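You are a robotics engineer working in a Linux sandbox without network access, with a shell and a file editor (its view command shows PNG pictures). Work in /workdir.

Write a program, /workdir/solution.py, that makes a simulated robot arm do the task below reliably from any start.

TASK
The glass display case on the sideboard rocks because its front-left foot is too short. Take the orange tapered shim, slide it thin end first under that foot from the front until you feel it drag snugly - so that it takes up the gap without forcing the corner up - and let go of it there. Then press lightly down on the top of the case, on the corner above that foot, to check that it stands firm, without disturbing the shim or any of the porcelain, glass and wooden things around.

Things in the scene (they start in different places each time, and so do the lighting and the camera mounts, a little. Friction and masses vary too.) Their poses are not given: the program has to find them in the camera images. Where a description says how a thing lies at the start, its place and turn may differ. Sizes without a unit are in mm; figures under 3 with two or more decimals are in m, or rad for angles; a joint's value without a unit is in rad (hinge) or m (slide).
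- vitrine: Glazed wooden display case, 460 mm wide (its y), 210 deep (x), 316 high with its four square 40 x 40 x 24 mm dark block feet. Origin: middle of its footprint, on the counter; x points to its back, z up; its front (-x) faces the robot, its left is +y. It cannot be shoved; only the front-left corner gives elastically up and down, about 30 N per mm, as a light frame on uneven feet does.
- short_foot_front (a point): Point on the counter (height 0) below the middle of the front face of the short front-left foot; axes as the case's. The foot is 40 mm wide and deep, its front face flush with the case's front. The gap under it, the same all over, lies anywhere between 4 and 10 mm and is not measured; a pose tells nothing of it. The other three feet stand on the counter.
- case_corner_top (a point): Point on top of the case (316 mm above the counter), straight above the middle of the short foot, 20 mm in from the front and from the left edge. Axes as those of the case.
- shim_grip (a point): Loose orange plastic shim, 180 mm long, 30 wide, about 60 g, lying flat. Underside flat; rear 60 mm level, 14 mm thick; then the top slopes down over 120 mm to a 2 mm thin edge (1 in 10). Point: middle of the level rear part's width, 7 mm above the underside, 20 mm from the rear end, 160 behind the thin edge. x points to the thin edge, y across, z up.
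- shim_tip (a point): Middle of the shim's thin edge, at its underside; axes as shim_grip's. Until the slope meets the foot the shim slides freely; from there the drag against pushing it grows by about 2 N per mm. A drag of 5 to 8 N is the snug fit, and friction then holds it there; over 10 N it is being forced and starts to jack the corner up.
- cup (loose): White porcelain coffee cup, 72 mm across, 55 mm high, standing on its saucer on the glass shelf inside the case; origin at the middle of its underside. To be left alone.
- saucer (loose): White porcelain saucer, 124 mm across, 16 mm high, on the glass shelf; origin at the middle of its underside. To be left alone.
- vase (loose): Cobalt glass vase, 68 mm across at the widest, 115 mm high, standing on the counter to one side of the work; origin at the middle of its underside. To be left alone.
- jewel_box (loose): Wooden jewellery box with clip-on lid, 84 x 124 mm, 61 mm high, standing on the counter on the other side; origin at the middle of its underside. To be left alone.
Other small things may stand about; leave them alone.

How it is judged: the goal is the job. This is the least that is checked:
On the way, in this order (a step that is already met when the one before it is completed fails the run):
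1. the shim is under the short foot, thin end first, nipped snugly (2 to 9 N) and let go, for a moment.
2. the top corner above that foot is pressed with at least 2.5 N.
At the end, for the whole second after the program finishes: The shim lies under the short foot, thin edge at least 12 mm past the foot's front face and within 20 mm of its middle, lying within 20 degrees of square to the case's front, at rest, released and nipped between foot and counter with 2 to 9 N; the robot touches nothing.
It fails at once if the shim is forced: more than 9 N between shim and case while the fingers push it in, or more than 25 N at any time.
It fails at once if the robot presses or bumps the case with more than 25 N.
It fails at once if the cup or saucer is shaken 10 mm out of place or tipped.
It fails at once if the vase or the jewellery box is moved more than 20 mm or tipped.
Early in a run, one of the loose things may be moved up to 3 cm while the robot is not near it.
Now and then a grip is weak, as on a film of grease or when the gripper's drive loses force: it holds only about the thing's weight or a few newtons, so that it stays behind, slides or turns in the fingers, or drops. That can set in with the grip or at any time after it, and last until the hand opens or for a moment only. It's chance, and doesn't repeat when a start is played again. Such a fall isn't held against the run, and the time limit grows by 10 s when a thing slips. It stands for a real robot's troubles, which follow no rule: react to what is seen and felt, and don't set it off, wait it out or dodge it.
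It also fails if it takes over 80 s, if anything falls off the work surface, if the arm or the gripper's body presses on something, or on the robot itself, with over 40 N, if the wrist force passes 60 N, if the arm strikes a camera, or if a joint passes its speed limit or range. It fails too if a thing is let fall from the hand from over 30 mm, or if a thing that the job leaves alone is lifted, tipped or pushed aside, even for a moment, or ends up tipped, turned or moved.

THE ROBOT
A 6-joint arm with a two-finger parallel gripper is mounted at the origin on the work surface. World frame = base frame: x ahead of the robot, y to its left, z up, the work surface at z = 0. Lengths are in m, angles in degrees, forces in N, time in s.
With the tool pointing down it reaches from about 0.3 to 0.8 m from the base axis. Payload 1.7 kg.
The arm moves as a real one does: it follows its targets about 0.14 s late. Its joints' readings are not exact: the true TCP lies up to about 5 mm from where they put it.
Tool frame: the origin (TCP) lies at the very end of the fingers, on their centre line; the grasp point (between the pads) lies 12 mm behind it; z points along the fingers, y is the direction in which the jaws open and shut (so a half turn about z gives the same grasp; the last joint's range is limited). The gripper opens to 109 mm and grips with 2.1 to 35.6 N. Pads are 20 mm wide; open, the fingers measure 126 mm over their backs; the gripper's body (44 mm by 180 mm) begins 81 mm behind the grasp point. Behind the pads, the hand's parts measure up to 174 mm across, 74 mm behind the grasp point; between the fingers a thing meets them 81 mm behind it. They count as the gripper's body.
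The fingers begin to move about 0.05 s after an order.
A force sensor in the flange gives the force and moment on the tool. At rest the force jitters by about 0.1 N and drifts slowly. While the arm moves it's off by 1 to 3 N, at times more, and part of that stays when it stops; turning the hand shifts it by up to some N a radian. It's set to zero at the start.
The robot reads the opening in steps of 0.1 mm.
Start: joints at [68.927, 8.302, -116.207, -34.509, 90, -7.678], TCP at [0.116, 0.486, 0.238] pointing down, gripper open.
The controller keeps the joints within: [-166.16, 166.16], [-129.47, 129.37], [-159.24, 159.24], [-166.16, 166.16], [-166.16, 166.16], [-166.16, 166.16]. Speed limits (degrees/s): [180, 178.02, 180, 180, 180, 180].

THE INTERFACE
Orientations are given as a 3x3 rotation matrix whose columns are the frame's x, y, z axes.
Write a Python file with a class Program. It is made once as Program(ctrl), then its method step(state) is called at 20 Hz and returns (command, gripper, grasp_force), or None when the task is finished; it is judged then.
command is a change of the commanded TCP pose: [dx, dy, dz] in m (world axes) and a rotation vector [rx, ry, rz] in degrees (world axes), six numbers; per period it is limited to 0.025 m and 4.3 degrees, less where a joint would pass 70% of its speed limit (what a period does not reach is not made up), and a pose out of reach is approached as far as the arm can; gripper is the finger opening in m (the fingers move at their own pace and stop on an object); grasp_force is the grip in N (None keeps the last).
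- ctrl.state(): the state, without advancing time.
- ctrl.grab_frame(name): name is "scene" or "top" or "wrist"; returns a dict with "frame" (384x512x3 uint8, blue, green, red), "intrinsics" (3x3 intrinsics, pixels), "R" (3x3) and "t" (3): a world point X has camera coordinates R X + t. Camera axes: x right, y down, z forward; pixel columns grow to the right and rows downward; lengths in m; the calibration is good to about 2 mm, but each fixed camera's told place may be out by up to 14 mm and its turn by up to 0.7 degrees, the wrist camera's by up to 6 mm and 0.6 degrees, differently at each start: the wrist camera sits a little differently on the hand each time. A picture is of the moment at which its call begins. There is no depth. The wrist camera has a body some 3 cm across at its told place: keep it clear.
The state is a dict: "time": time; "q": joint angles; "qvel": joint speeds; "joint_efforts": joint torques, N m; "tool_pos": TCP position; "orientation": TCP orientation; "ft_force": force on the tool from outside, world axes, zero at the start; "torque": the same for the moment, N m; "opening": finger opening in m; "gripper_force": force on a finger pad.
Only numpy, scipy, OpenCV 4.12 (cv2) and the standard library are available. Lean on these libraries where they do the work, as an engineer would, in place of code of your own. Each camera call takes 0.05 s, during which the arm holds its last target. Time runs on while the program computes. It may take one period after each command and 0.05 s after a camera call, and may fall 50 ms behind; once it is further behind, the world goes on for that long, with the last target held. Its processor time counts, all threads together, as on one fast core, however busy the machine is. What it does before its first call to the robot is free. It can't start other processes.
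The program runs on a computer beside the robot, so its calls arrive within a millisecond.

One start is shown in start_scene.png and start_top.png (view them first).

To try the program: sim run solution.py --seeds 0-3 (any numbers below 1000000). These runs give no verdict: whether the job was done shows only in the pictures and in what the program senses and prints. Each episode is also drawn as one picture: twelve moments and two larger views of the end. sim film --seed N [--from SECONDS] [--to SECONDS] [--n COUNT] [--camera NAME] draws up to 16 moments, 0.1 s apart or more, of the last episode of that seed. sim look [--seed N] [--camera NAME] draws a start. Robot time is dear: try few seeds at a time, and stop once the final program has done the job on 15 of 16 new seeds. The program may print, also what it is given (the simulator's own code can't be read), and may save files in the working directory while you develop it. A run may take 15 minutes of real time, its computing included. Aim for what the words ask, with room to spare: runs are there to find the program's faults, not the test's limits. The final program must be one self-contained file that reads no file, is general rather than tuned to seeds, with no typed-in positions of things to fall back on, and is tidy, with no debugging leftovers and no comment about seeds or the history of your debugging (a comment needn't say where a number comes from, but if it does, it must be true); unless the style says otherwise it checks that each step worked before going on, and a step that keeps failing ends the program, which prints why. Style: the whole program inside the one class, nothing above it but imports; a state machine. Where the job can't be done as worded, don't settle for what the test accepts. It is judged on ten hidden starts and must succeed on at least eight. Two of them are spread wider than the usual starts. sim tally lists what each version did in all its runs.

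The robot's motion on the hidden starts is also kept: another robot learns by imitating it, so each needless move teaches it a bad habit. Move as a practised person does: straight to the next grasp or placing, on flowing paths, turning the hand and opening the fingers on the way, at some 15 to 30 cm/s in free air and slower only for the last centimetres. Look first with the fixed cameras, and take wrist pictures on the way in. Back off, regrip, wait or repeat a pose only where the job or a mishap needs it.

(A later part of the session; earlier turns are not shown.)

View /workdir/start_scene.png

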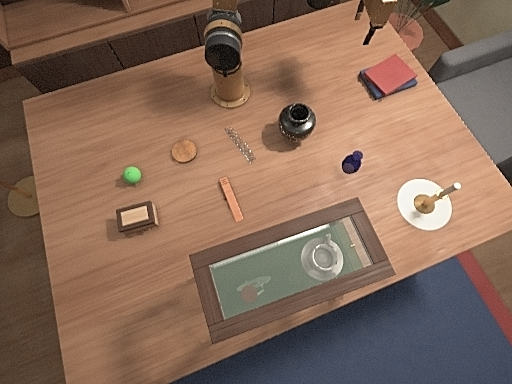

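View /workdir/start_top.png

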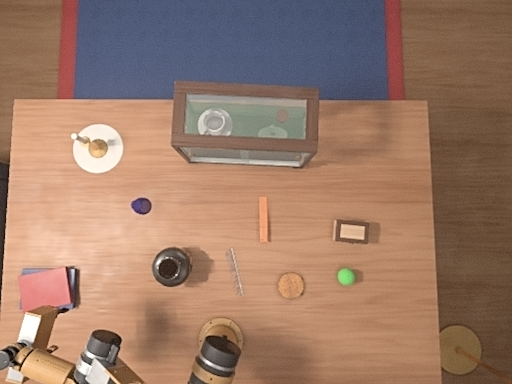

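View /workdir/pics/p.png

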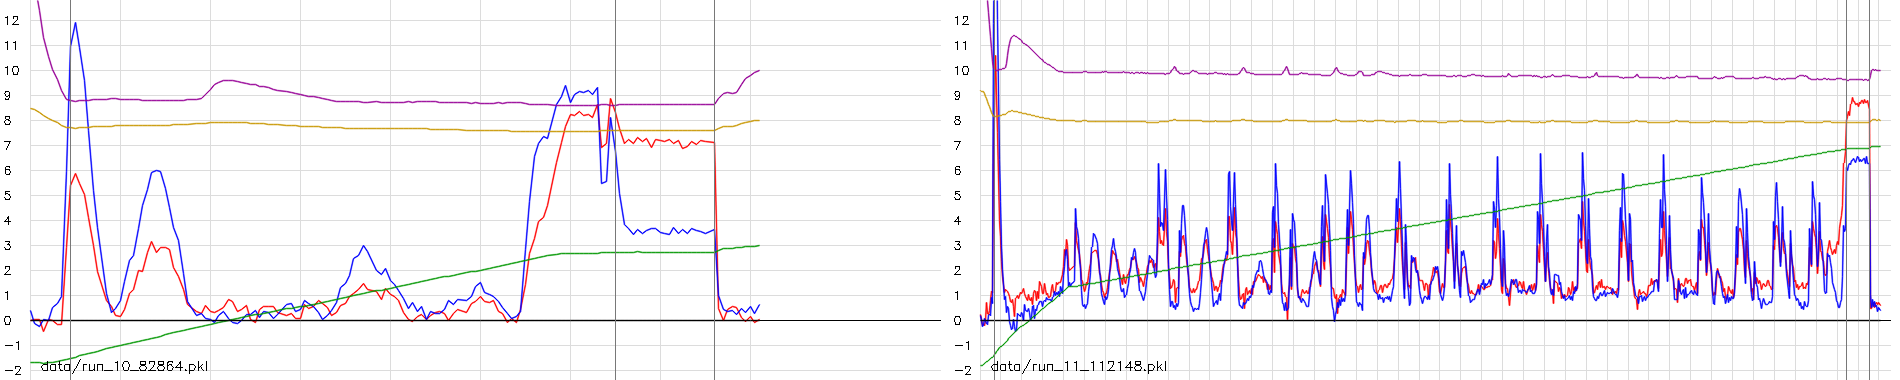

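```bash
cd /workdir; python3 show.py data/run_10_82864.pkl slide,hold,q | sed -n '95,125p'; python3 show.py data/run_10_82864.pkl x
```

View /workdir/pics/z.png

```text
12.12 slide    z 8.13 tz 6.29 d 23.03 lag 0.78 [-0.09 -0.45  0.16] op 29.5 gf 20.0
12.18 slide    z 8.13 tz 6.25 d 23.42 lag 0.75 [ 0.43 -0.35  0.33] op 29.5 gf 20.0
12.22 slide    z 8.07 tz 6.24 d 23.79 lag 0.77 [ 1.41 -0.22  2.84] op 29.5 gf 20.0
12.28 slide    z 8.05 tz 6.28 d 24.19 lag 0.81 [ 2.66 -0.47  4.73] op 29.5 gf 20.0
12.32 slide    z 8.02 tz 6.38 d 24.57 lag 0.91 [ 3.25 -0.72  6.54] op 29.5 gf 20.0
12.38 slide    z 8.02 tz 6.50 d 24.95 lag 1.03 [ 3.95 -0.84  7.04] op 29.5 gf 20.0
12.43 slide    z 8.02 tz 6.63 d 25.34 lag 1.15 [ 4.1  -0.65  7.34] op 29.5 gf 20.0
12.47 slide    z 8.02 tz 6.76 d 25.71 lag 1.29 [ 4.56 -0.47  7.26] op 29.5 gf 20.0
12.57 slide    z 8.01 tz 6.91 d 26.27 lag 1.25 [ 6.31 -0.34  8.63] op 29.5 gf 20.0
12.62 slide    z 8.01 tz 7.08 d 26.45 lag 0.70 [ 7.11 -0.35  8.94] op 29.5 gf 20.0
12.68 slide    z 8.00 tz 7.25 d 26.64 lag 0.74 [ 7.72 -0.24  9.38] op 29.5 gf 20.0
12.72 slide    z 8.01 tz 7.43 d 26.76 lag 0.84 [ 8.2  -0.49  8.68] op 29.5 gf 20.0
12.78 slide    z 7.99 tz 7.60 d 26.75 lag 1.07 [ 8.19 -0.38  9.03] op 29.5 gf 20.0
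12.82 slide    z 8.01 tz 7.78 d 26.77 lag 1.28 [ 8.33 -0.27  9.16] op 29.5 gf 20.0
12.88 slide    z 8.00 tz 7.96 d 26.76 lag 1.52 [ 8.18 -0.29  9.09] op 29.5 gf 20.0
12.93 slide    z 8.00 tz 8.14 d 26.76 lag 1.74 [ 8.21 -0.6   9.17] op 29.5 gf 20.0
12.97 slide    z 8.00 tz 8.31 d 26.75 lag 1.98 [ 8.09 -0.58  9.01] op 29.5 gf 20.0
13.03 slide    z 8.00 tz 8.49 d 26.76 lag 2.21 [ 8.61 -0.44  9.31] op 29.5 gf 20.0
13.07 slide    z 8.03 tz 8.63 d 26.90 lag 2.26 [ 6.9  -0.13  5.44] op 29.5 gf 20.0
13.12 slide    z 8.04 tz 8.71 d 27.00 lag 2.31 [ 7.08 -0.52  5.55] op 29.5 gf 20.0
13.18 slide    z 8.01 tz 8.83 d 27.03 lag 2.45 [ 8.87 -1.08  8.1 ] op 29.5 gf 20.0
13.22 hold     z 8.01 tz 8.83 d 27.07 lag 2.41 [ 8.32 -0.96  6.75] op 29.5 gf 20.0
13.28 hold     z 8.04 tz 8.83 d 27.13 lag 2.34 [ 7.66 -0.74  5.04] op 29.5 gf 20.0
13.32 hold     z 8.04 tz 8.83 d 27.18 lag 2.30 [ 7.05 -0.56  3.84] op 29.5 gf 20.0
13.38 hold     z 8.05 tz 8.83 d 27.20 lag 2.28 [ 7.22 -0.56  3.65] op 29.5 gf 20.0
13.43 hold     z 8.05 tz 8.83 d 27.19 lag 2.28 [ 7.05 -0.66  3.42] op 29.5 gf 20.0
13.47 hold     z 8.05 tz 8.83 d 27.20 lag 2.28 [ 7.29 -0.7   3.63] op 29.5 gf 20.0
13.53 hold     z 8.04 tz 8.83 d 27.19 lag 2.29 [ 7.14 -0.64  3.46] op 29.5 gf 20.0
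13.57 hold     z 8.04 tz 8.83 d 27.19 lag 2.29 [ 7.28 -0.64  3.6 ] op 29.5 gf 20.0
13.62 hold     z 8.05 tz 8.83 d 27.19 lag 2.29 [ 6.89 -0.58  3.65] op 29.5 gf 20.0
13.68 hold     z 8.04 tz 8.83 d 27.19 lag 2.29 [ 7.23 -0.76  3.65] op 29.5 gf 20.0
2.23 approach [629.85 -64.14  -5.79] rel [ 189.33 -284.65   -7.61] [0.51 0.77 0.73 0.81 0.49]
2.48 approach [645.34 139.72  -6.  ] rel [189.22  -3.2   -1.48] [0.83 0.72]
2.48 approach [653.34 -74.33  -6.06] rel [ 214.07 -215.96   -1.54] [-0.04  0.59  0.71  0.77  0.48]
2.73 approach [646.29 142.03  -6.41] rel [170.06  69.54  -0.33] [0.82 0.78]
2.73 approach [652.58 -73.96  -5.93] rel [ 199.2  -144.57    0.16] [ 0.61  0.73  0.78  0.62 -0.1 ]
2.98 approach [645.37 144.14  -6.21] rel [149.7  137.32  -0.07] [0.86 0.81]
2.98 approach [623.2  -70.22  -5.79] rel [150.57 -78.19   0.35] [0.78 0.36 0.32 0.65 0.57]
3.23 approach [633.17 -71.    -6.06] rel [154.64 -23.42   0.09] [ 0.75  0.51 -0.03  0.72  0.84]
3.48 approach [652.76 -72.1   -5.79] rel [185.03   1.4    0.44] [ 0.63  0.8   0.83  0.82  0.64 -0.02]
3.73 approach [653.16 -72.14  -5.79] rel [182.07   3.3    0.48] [0.65 0.84 0.85 0.85 0.65 0.01]
4.78 grip [654.21 -73.29  -7.44] rel [167.85  -1.22  -1.64] [ nan 0.8  0.77 0.81 0.74 0.82]
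5.12 carry [646.69 -65.9   -5.79] rel [169.55   3.78   0.01] [ nan 0.82 0.79 0.84 0.79 0.84]
5.47 carry [612.59 -52.52  -5.8 ] rel [171.15   4.12   0.01] [ nan 0.81 0.85 0.85 0.78 0.85]
5.78 carry [613.56 -14.87  -5.6 ] rel [171.15   4.42   0.15] [ nan 0.83 0.85 0.85 0.78 0.84]
6.12 carry [622.8   75.05  -4.57] rel [170.75   5.05   0.43] [ nan 0.46 0.78 0.77 0.7  0.3 ]
6.47 carry [629.09 135.91  -4.12] rel [170.75   5.05   0.43] [ nan 0.82 0.81 0.88 0.65 0.38]
7.47 slide [636.95 152.28  -3.96] rel [170.74   5.75   0.56] [ nan 0.57 0.78 0.89 0.61 0.11]
8.47 slide [645.38 149.78  -4.01] rel [170.74   5.75   0.56] [ nan 0.63 0.81 0.89 0.6  0.06]
9.47 slide [653.01 149.17  -4.01] rel [170.74   5.75   0.56] [ nan 0.66 0.82 0.9  0.6  0.03]
10.47 slide [660.08 148.85  -4.  ] rel [170.74   5.75   0.56] [ nan 0.67 0.82 0.9  0.59 0.02]
11.47 slide [667.51 148.24  -4.01] rel [170.74   5.75   0.56] [  nan  0.68  0.81  0.9   0.56 -0.02]
12.47 slide [674.88 147.91  -4.  ] rel [170.74   5.75   0.56] [  nan  0.67  0.81  0.89  0.55 -0.07]
14.22 hold [676.38 148.09  -3.96] rel [170.74   5.75   0.56] [  nan  0.64  0.81  0.89  0.55 -0.  ]
14.82 release [676.47 147.83  -4.  ] rel [168.41   6.19   0.56] [ nan 0.71 0.87 0.85 0.61 0.  ]
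cpu max [0.018, 0.03, 0.034, 0.037, 0.129]
```

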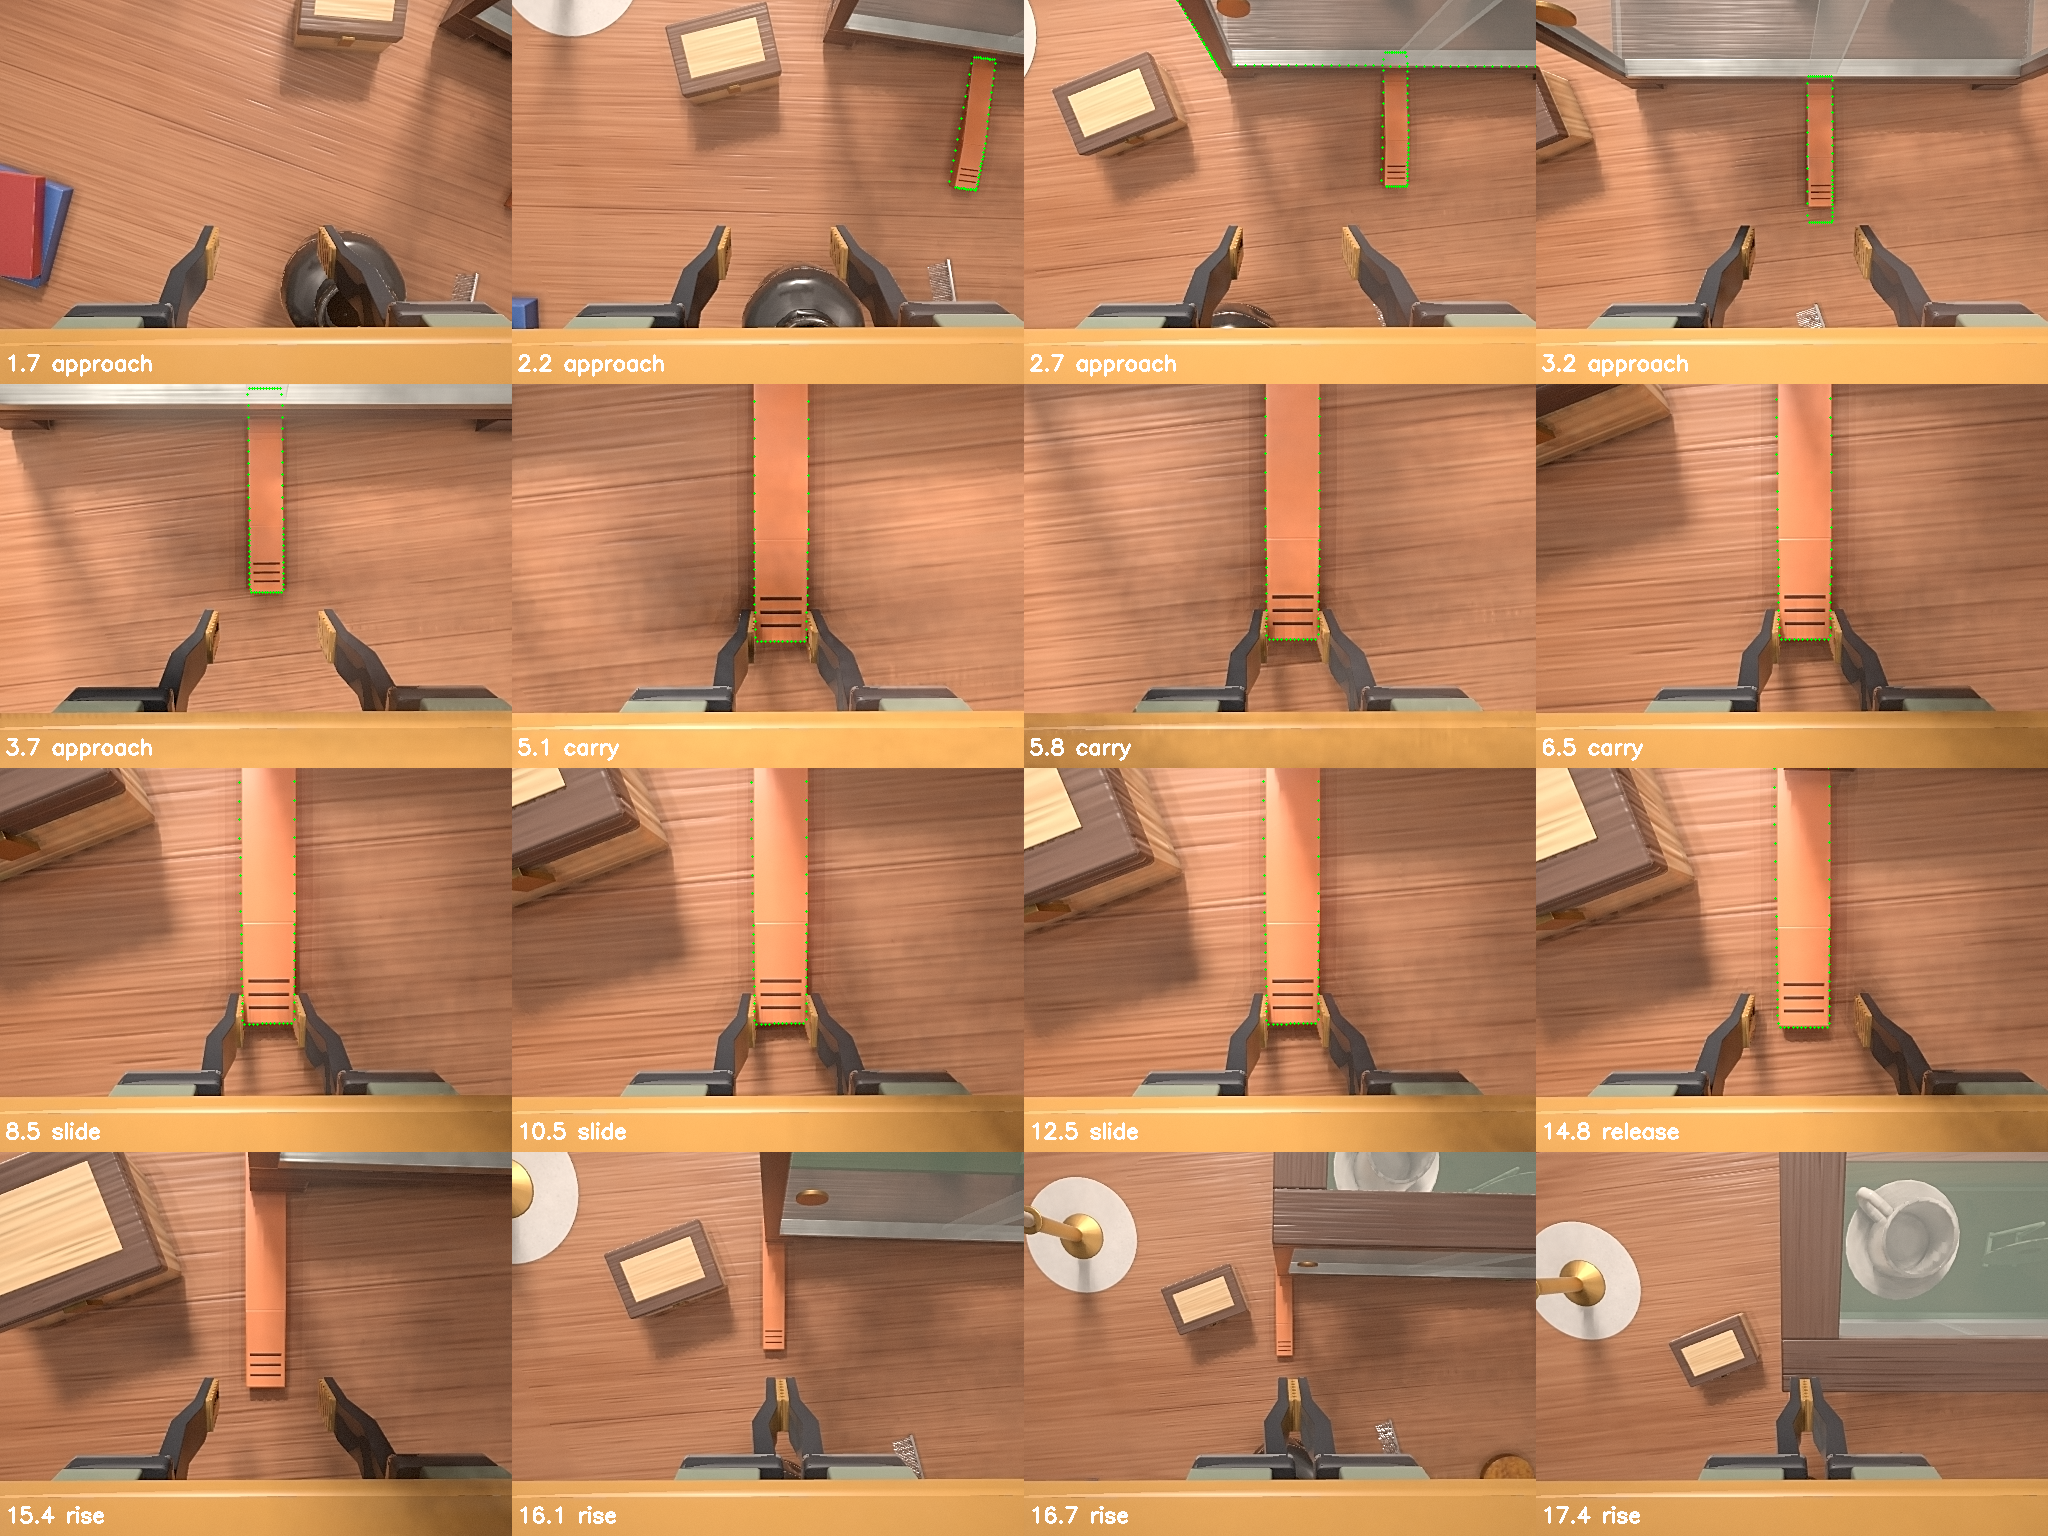

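```bash
cd /workdir; python3 - <<'E'
import pickle,glob,os,numpy as np,cv2
log,fr=pickle.load(open('data/run_10_82864.pkl','rb'))
np.set_printoptions(precision=2,suppress=True,linewidth=220)
for l in log:
    if 3.9<l['time']<5.6 or 6.5<l['time']<7.3: print('%.2f'%l['time'],l['state'],l['hand']*[1e3,1e3,1e3,57.3,57.3],(l['target']-l['hand'])*[1e3,1e3,1e3,57.3,57.3],l['ft_force'],'%.1f %.1f'%(l['opening']*1e3,l['gripper_force']))
F=[f for f in fr if f['state'] in('grip','carry','slide','release')]
log,fr=pickle.load(open('data/run_11_112148.pkl','rb'))
G=[f for f in fr if f['state'] in('grip','carry','slide','release')]
c=lambda f:cv2.resize(f['frame'][180:310,210:340],None,fx=3,fy=3,interpolation=cv2.INTER_CUBIC)
cv2.imwrite('pics/z.png',np.vstack([np.hstack([c(A[i]) for i in(0,1,2,7,-1)]) for A in(F,G)]))
E
```

View /workdir/pics/z.png

```text
3.92 approach [479.07 -56.68  52.55  -6.19   7.22] [  6.13   1.53 -32.95   0.38  -0.2 ] [-9.8   0.93 -1.19] 60.0 0.0
3.98 approach [481.74 -57.09  44.78  -6.16   7.39] [  4.01   1.9  -30.27   0.36  -0.38] [-9.72  1.23 -1.41] 60.0 0.0
4.03 approach [483.09 -57.22  35.97  -6.15   7.31] [  3.04   1.99 -25.41   0.35  -0.3 ] [-9.96  1.23 -0.99] 60.0 0.0
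4.08 approach [483.62 -57.18  27.77  -6.14   7.15] [  2.77   1.93 -20.07   0.35  -0.14] [-8.75  1.59 -0.96] 60.0 0.0
4.12 approach [483.96 -57.14  21.07  -6.13   7.03] [  2.62   1.88 -15.24   0.34  -0.03] [-8.78  0.42 -0.58] 60.0 0.0
4.17 approach [484.34 -57.16  15.99  -6.13   6.99] [  2.37   1.88 -11.25   0.34   0.01] [-8.52  0.84 -0.41] 60.0 0.0
4.22 approach [484.76 -57.19  12.31  -6.13   6.99] [ 2.04  1.91 -8.32  0.34  0.01] [-8.48  0.43 -1.2 ] 60.0 0.0
4.28 approach [485.35 -57.13   9.83  -6.1    7.04] [ 1.51  1.84 -6.33  0.31 -0.04] [-8.32  0.96 -0.48] 60.0 0.0
4.33 grip [485.97 -56.86   8.19  -6.05   7.1 ] [ 0.89  1.57 -4.69  0.26 -0.1 ] [-8.83  0.91 -0.38] 60.0 0.0
4.38 grip [486.5  -56.5    7.12  -5.99   7.15] [ 0.37  1.21 -3.62  0.2  -0.15] [-8.77  0.95 -0.07] 60.0 0.0
4.42 grip [486.87 -56.14   6.42  -5.94   7.19] [-0.01  0.85 -2.92  0.15 -0.19] [-8.95  0.31 -0.19] 60.0 0.0
4.47 grip [487.08 -55.82   5.98  -5.9    7.2 ] [-0.21  0.53 -2.48  0.11 -0.2 ] [-8.94  0.58 -0.37] 60.0 0.0
4.53 grip [487.2  -55.56   5.73  -5.86   7.21] [-0.34  0.27 -2.23  0.07 -0.21] [-8.43  0.74 -0.45] 56.6 0.0
4.58 grip [487.29 -55.37   5.59  -5.84   7.21] [-0.43  0.08 -2.09  0.05 -0.21] [-8.46  0.63 -0.3 ] 50.2 0.0
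4.62 grip [487.32 -55.22   5.44  -5.82   7.21] [-0.45 -0.07 -1.94  0.03 -0.21] [-8.67  0.5  -0.33] 43.0 0.0
4.67 grip [487.3  -55.16   5.27  -5.81   7.2 ] [-0.43 -0.13 -1.77  0.02 -0.2 ] [-9.01  0.15 -0.34] 35.4 0.1
4.72 grip [487.32 -55.12   5.16  -5.81   7.2 ] [-0.46 -0.17 -1.66  0.02 -0.2 ] [-9.91  0.9   1.69] 29.9 19.9
4.78 grip [487.35 -55.11   5.15  -5.8    7.21] [-0.48 -0.18 -1.65  0.01 -0.21] [-11.08   0.66   3.37] 29.9 19.9
4.88 carry [487.38 -55.1    5.14  -5.8    7.23] [-4.32  0.26 -0.73  0.01 -0.23] [-12.53   0.66   5.59] 29.9 19.9
4.92 carry [487.32 -55.05   5.01  -5.81   7.21] [-8.48  0.78  0.4   0.01 -0.21] [-9.12  1.22 -0.8 ] 29.9 11.2
4.97 carry [487.43 -55.08   5.13  -5.81   7.26] [-14.48   1.75   1.69   0.01  -0.26] [-8.85  0.32 -1.12] 30.0 4.9
5.03 carry [486.83 -54.93   5.94  -5.8    7.42] [-21.4    3.07   2.68   0.01  -0.42] [-7.67  0.17 -0.54] 30.0 4.4
5.08 carry [483.42 -54.03   6.31  -5.8    7.41] [-26.     4.27   4.24   0.02  -0.41] [-7.9   0.73 -0.76] 29.9 4.4
5.12 carry [477.63 -52.51   6.37  -5.81   7.26] [-26.58   5.07   5.74   0.03  -0.26] [-7.13  0.18 -0.41] 29.9 4.4
5.22 carry [463.95 -48.89   7.26  -5.72   6.92] [-19.29   5.03   6.44  -0.04   0.08] [-8.54  1.89 -0.93] 29.9 4.4
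5.28 carry [459.12 -47.62   8.14  -5.72   6.86] [-17.58   6.77   6.38  -0.03   0.14] [-7.64  0.32 -1.59] 29.9 4.4
5.33 carry [454.52 -46.42   9.62  -5.72   6.93] [-14.71   8.97   5.39  -0.01   0.07] [-8.85  0.53 -0.68] 29.5 20.0
5.38 carry [449.38 -44.78  10.91  -5.7    6.93] [-9.76 11.16  4.25 -0.01  0.07] [-8.9   0.18 -2.16] 29.5 20.0
5.42 carry [444.93 -42.32  11.81  -5.78   6.88] [-4.7  14.28  3.34  0.11  0.12] [-8.96  0.04 -2.03] 29.5 20.0
5.47 carry [441.9  -39.28  12.5   -5.81   6.84] [-0.88 18.55  2.65  0.18  0.16] [-9.03  0.25 -1.47] 29.5 20.0
5.58 carry [440.3  -31.71  13.86  -5.72   6.91] [ 2.35 25.88  1.29  0.18  0.09] [-8.09  0.72 -1.25] 29.5 20.0
6.58 carry [460.03 152.9   14.24  -4.47   7.37] [ 0.45  4.89 -4.06 -0.1  -0.37] [-9.02  1.46 -0.93] 29.5 20.0
6.62 carry [460.63 154.91  14.24  -4.5    7.4 ] [-0.08  3.58 -4.99 -0.07 -0.4 ] [-8.24  0.74 -1.29] 29.5 20.0
6.67 carry [461.17 156.29  14.22  -4.55   7.43] [-0.62  2.21 -5.07 -0.02 -0.43] [-8.83  0.28 -0.98] 29.5 20.0
6.72 set_down [461.57 157.33  13.83  -4.58   7.44] [-0.66  1.14 -5.08  0.01 -0.54] [-8.76  0.   -0.61] 29.5 20.0
6.78 set_down [461.64 158.06  12.95  -4.6    7.4 ] [-0.37  0.38 -4.6   0.03 -0.6 ] [-8.82  0.67 -1.12] 29.5 20.0
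6.83 set_down [461.42 158.39  11.81  -4.6    7.29] [ 0.2   0.02 -3.86  0.03 -0.59] [-8.74  0.93 -1.38] 29.5 20.0
6.88 set_down [461.27 158.44  10.73  -4.6    7.14] [ 0.7  -0.06 -3.18  0.03 -0.54] [-8.27  0.83 -1.08] 29.5 20.0
6.92 set_down [461.38 158.47   9.95  -4.6    7.03] [ 0.95 -0.12 -2.8   0.03 -0.52] [-8.78  0.91 -1.12] 29.5 20.0
6.97 set_down [461.67 158.52   9.42  -4.6    6.93] [ 1.02 -0.2  -2.66  0.02 -0.53] [-8.75  0.91 -0.59] 29.5 20.0
7.03 set_down [462.05 158.6    9.02  -4.59   6.85] [ 0.99 -0.3  -2.67  0.02 -0.55] [-8.58  0.63 -0.43] 29.5 20.0
7.08 set_down [462.37 158.78   8.59  -4.59   6.76] [ 1.03 -0.51 -2.64  0.02 -0.55] [-8.6   0.46 -0.15] 29.5 20.0
7.12 set_down [462.69 159.03   8.24  -4.59   6.66] [ 2.08 -0.87 -1.49  0.02 -0.26] [-11.72  -0.05   4.87] 29.5 20.0
7.17 slide [463.27 159.29   8.2   -4.59   6.65] [ 2.04 -1.18 -1.28  0.02 -0.21] [-14.27  -0.52   9.85] 29.5 20.0
7.22 slide [463.85 159.51   8.16  -4.59   6.65] [ 2.06 -1.44 -1.02  0.02 -0.15] [-14.75  -0.73  10.82] 29.5 20.0
7.28 slide [464.45 159.67   8.18  -4.59   6.66] [ 2.06 -1.65 -0.8   0.02 -0.1 ] [-14.33  -0.51   9.81] 29.5 20.0
```

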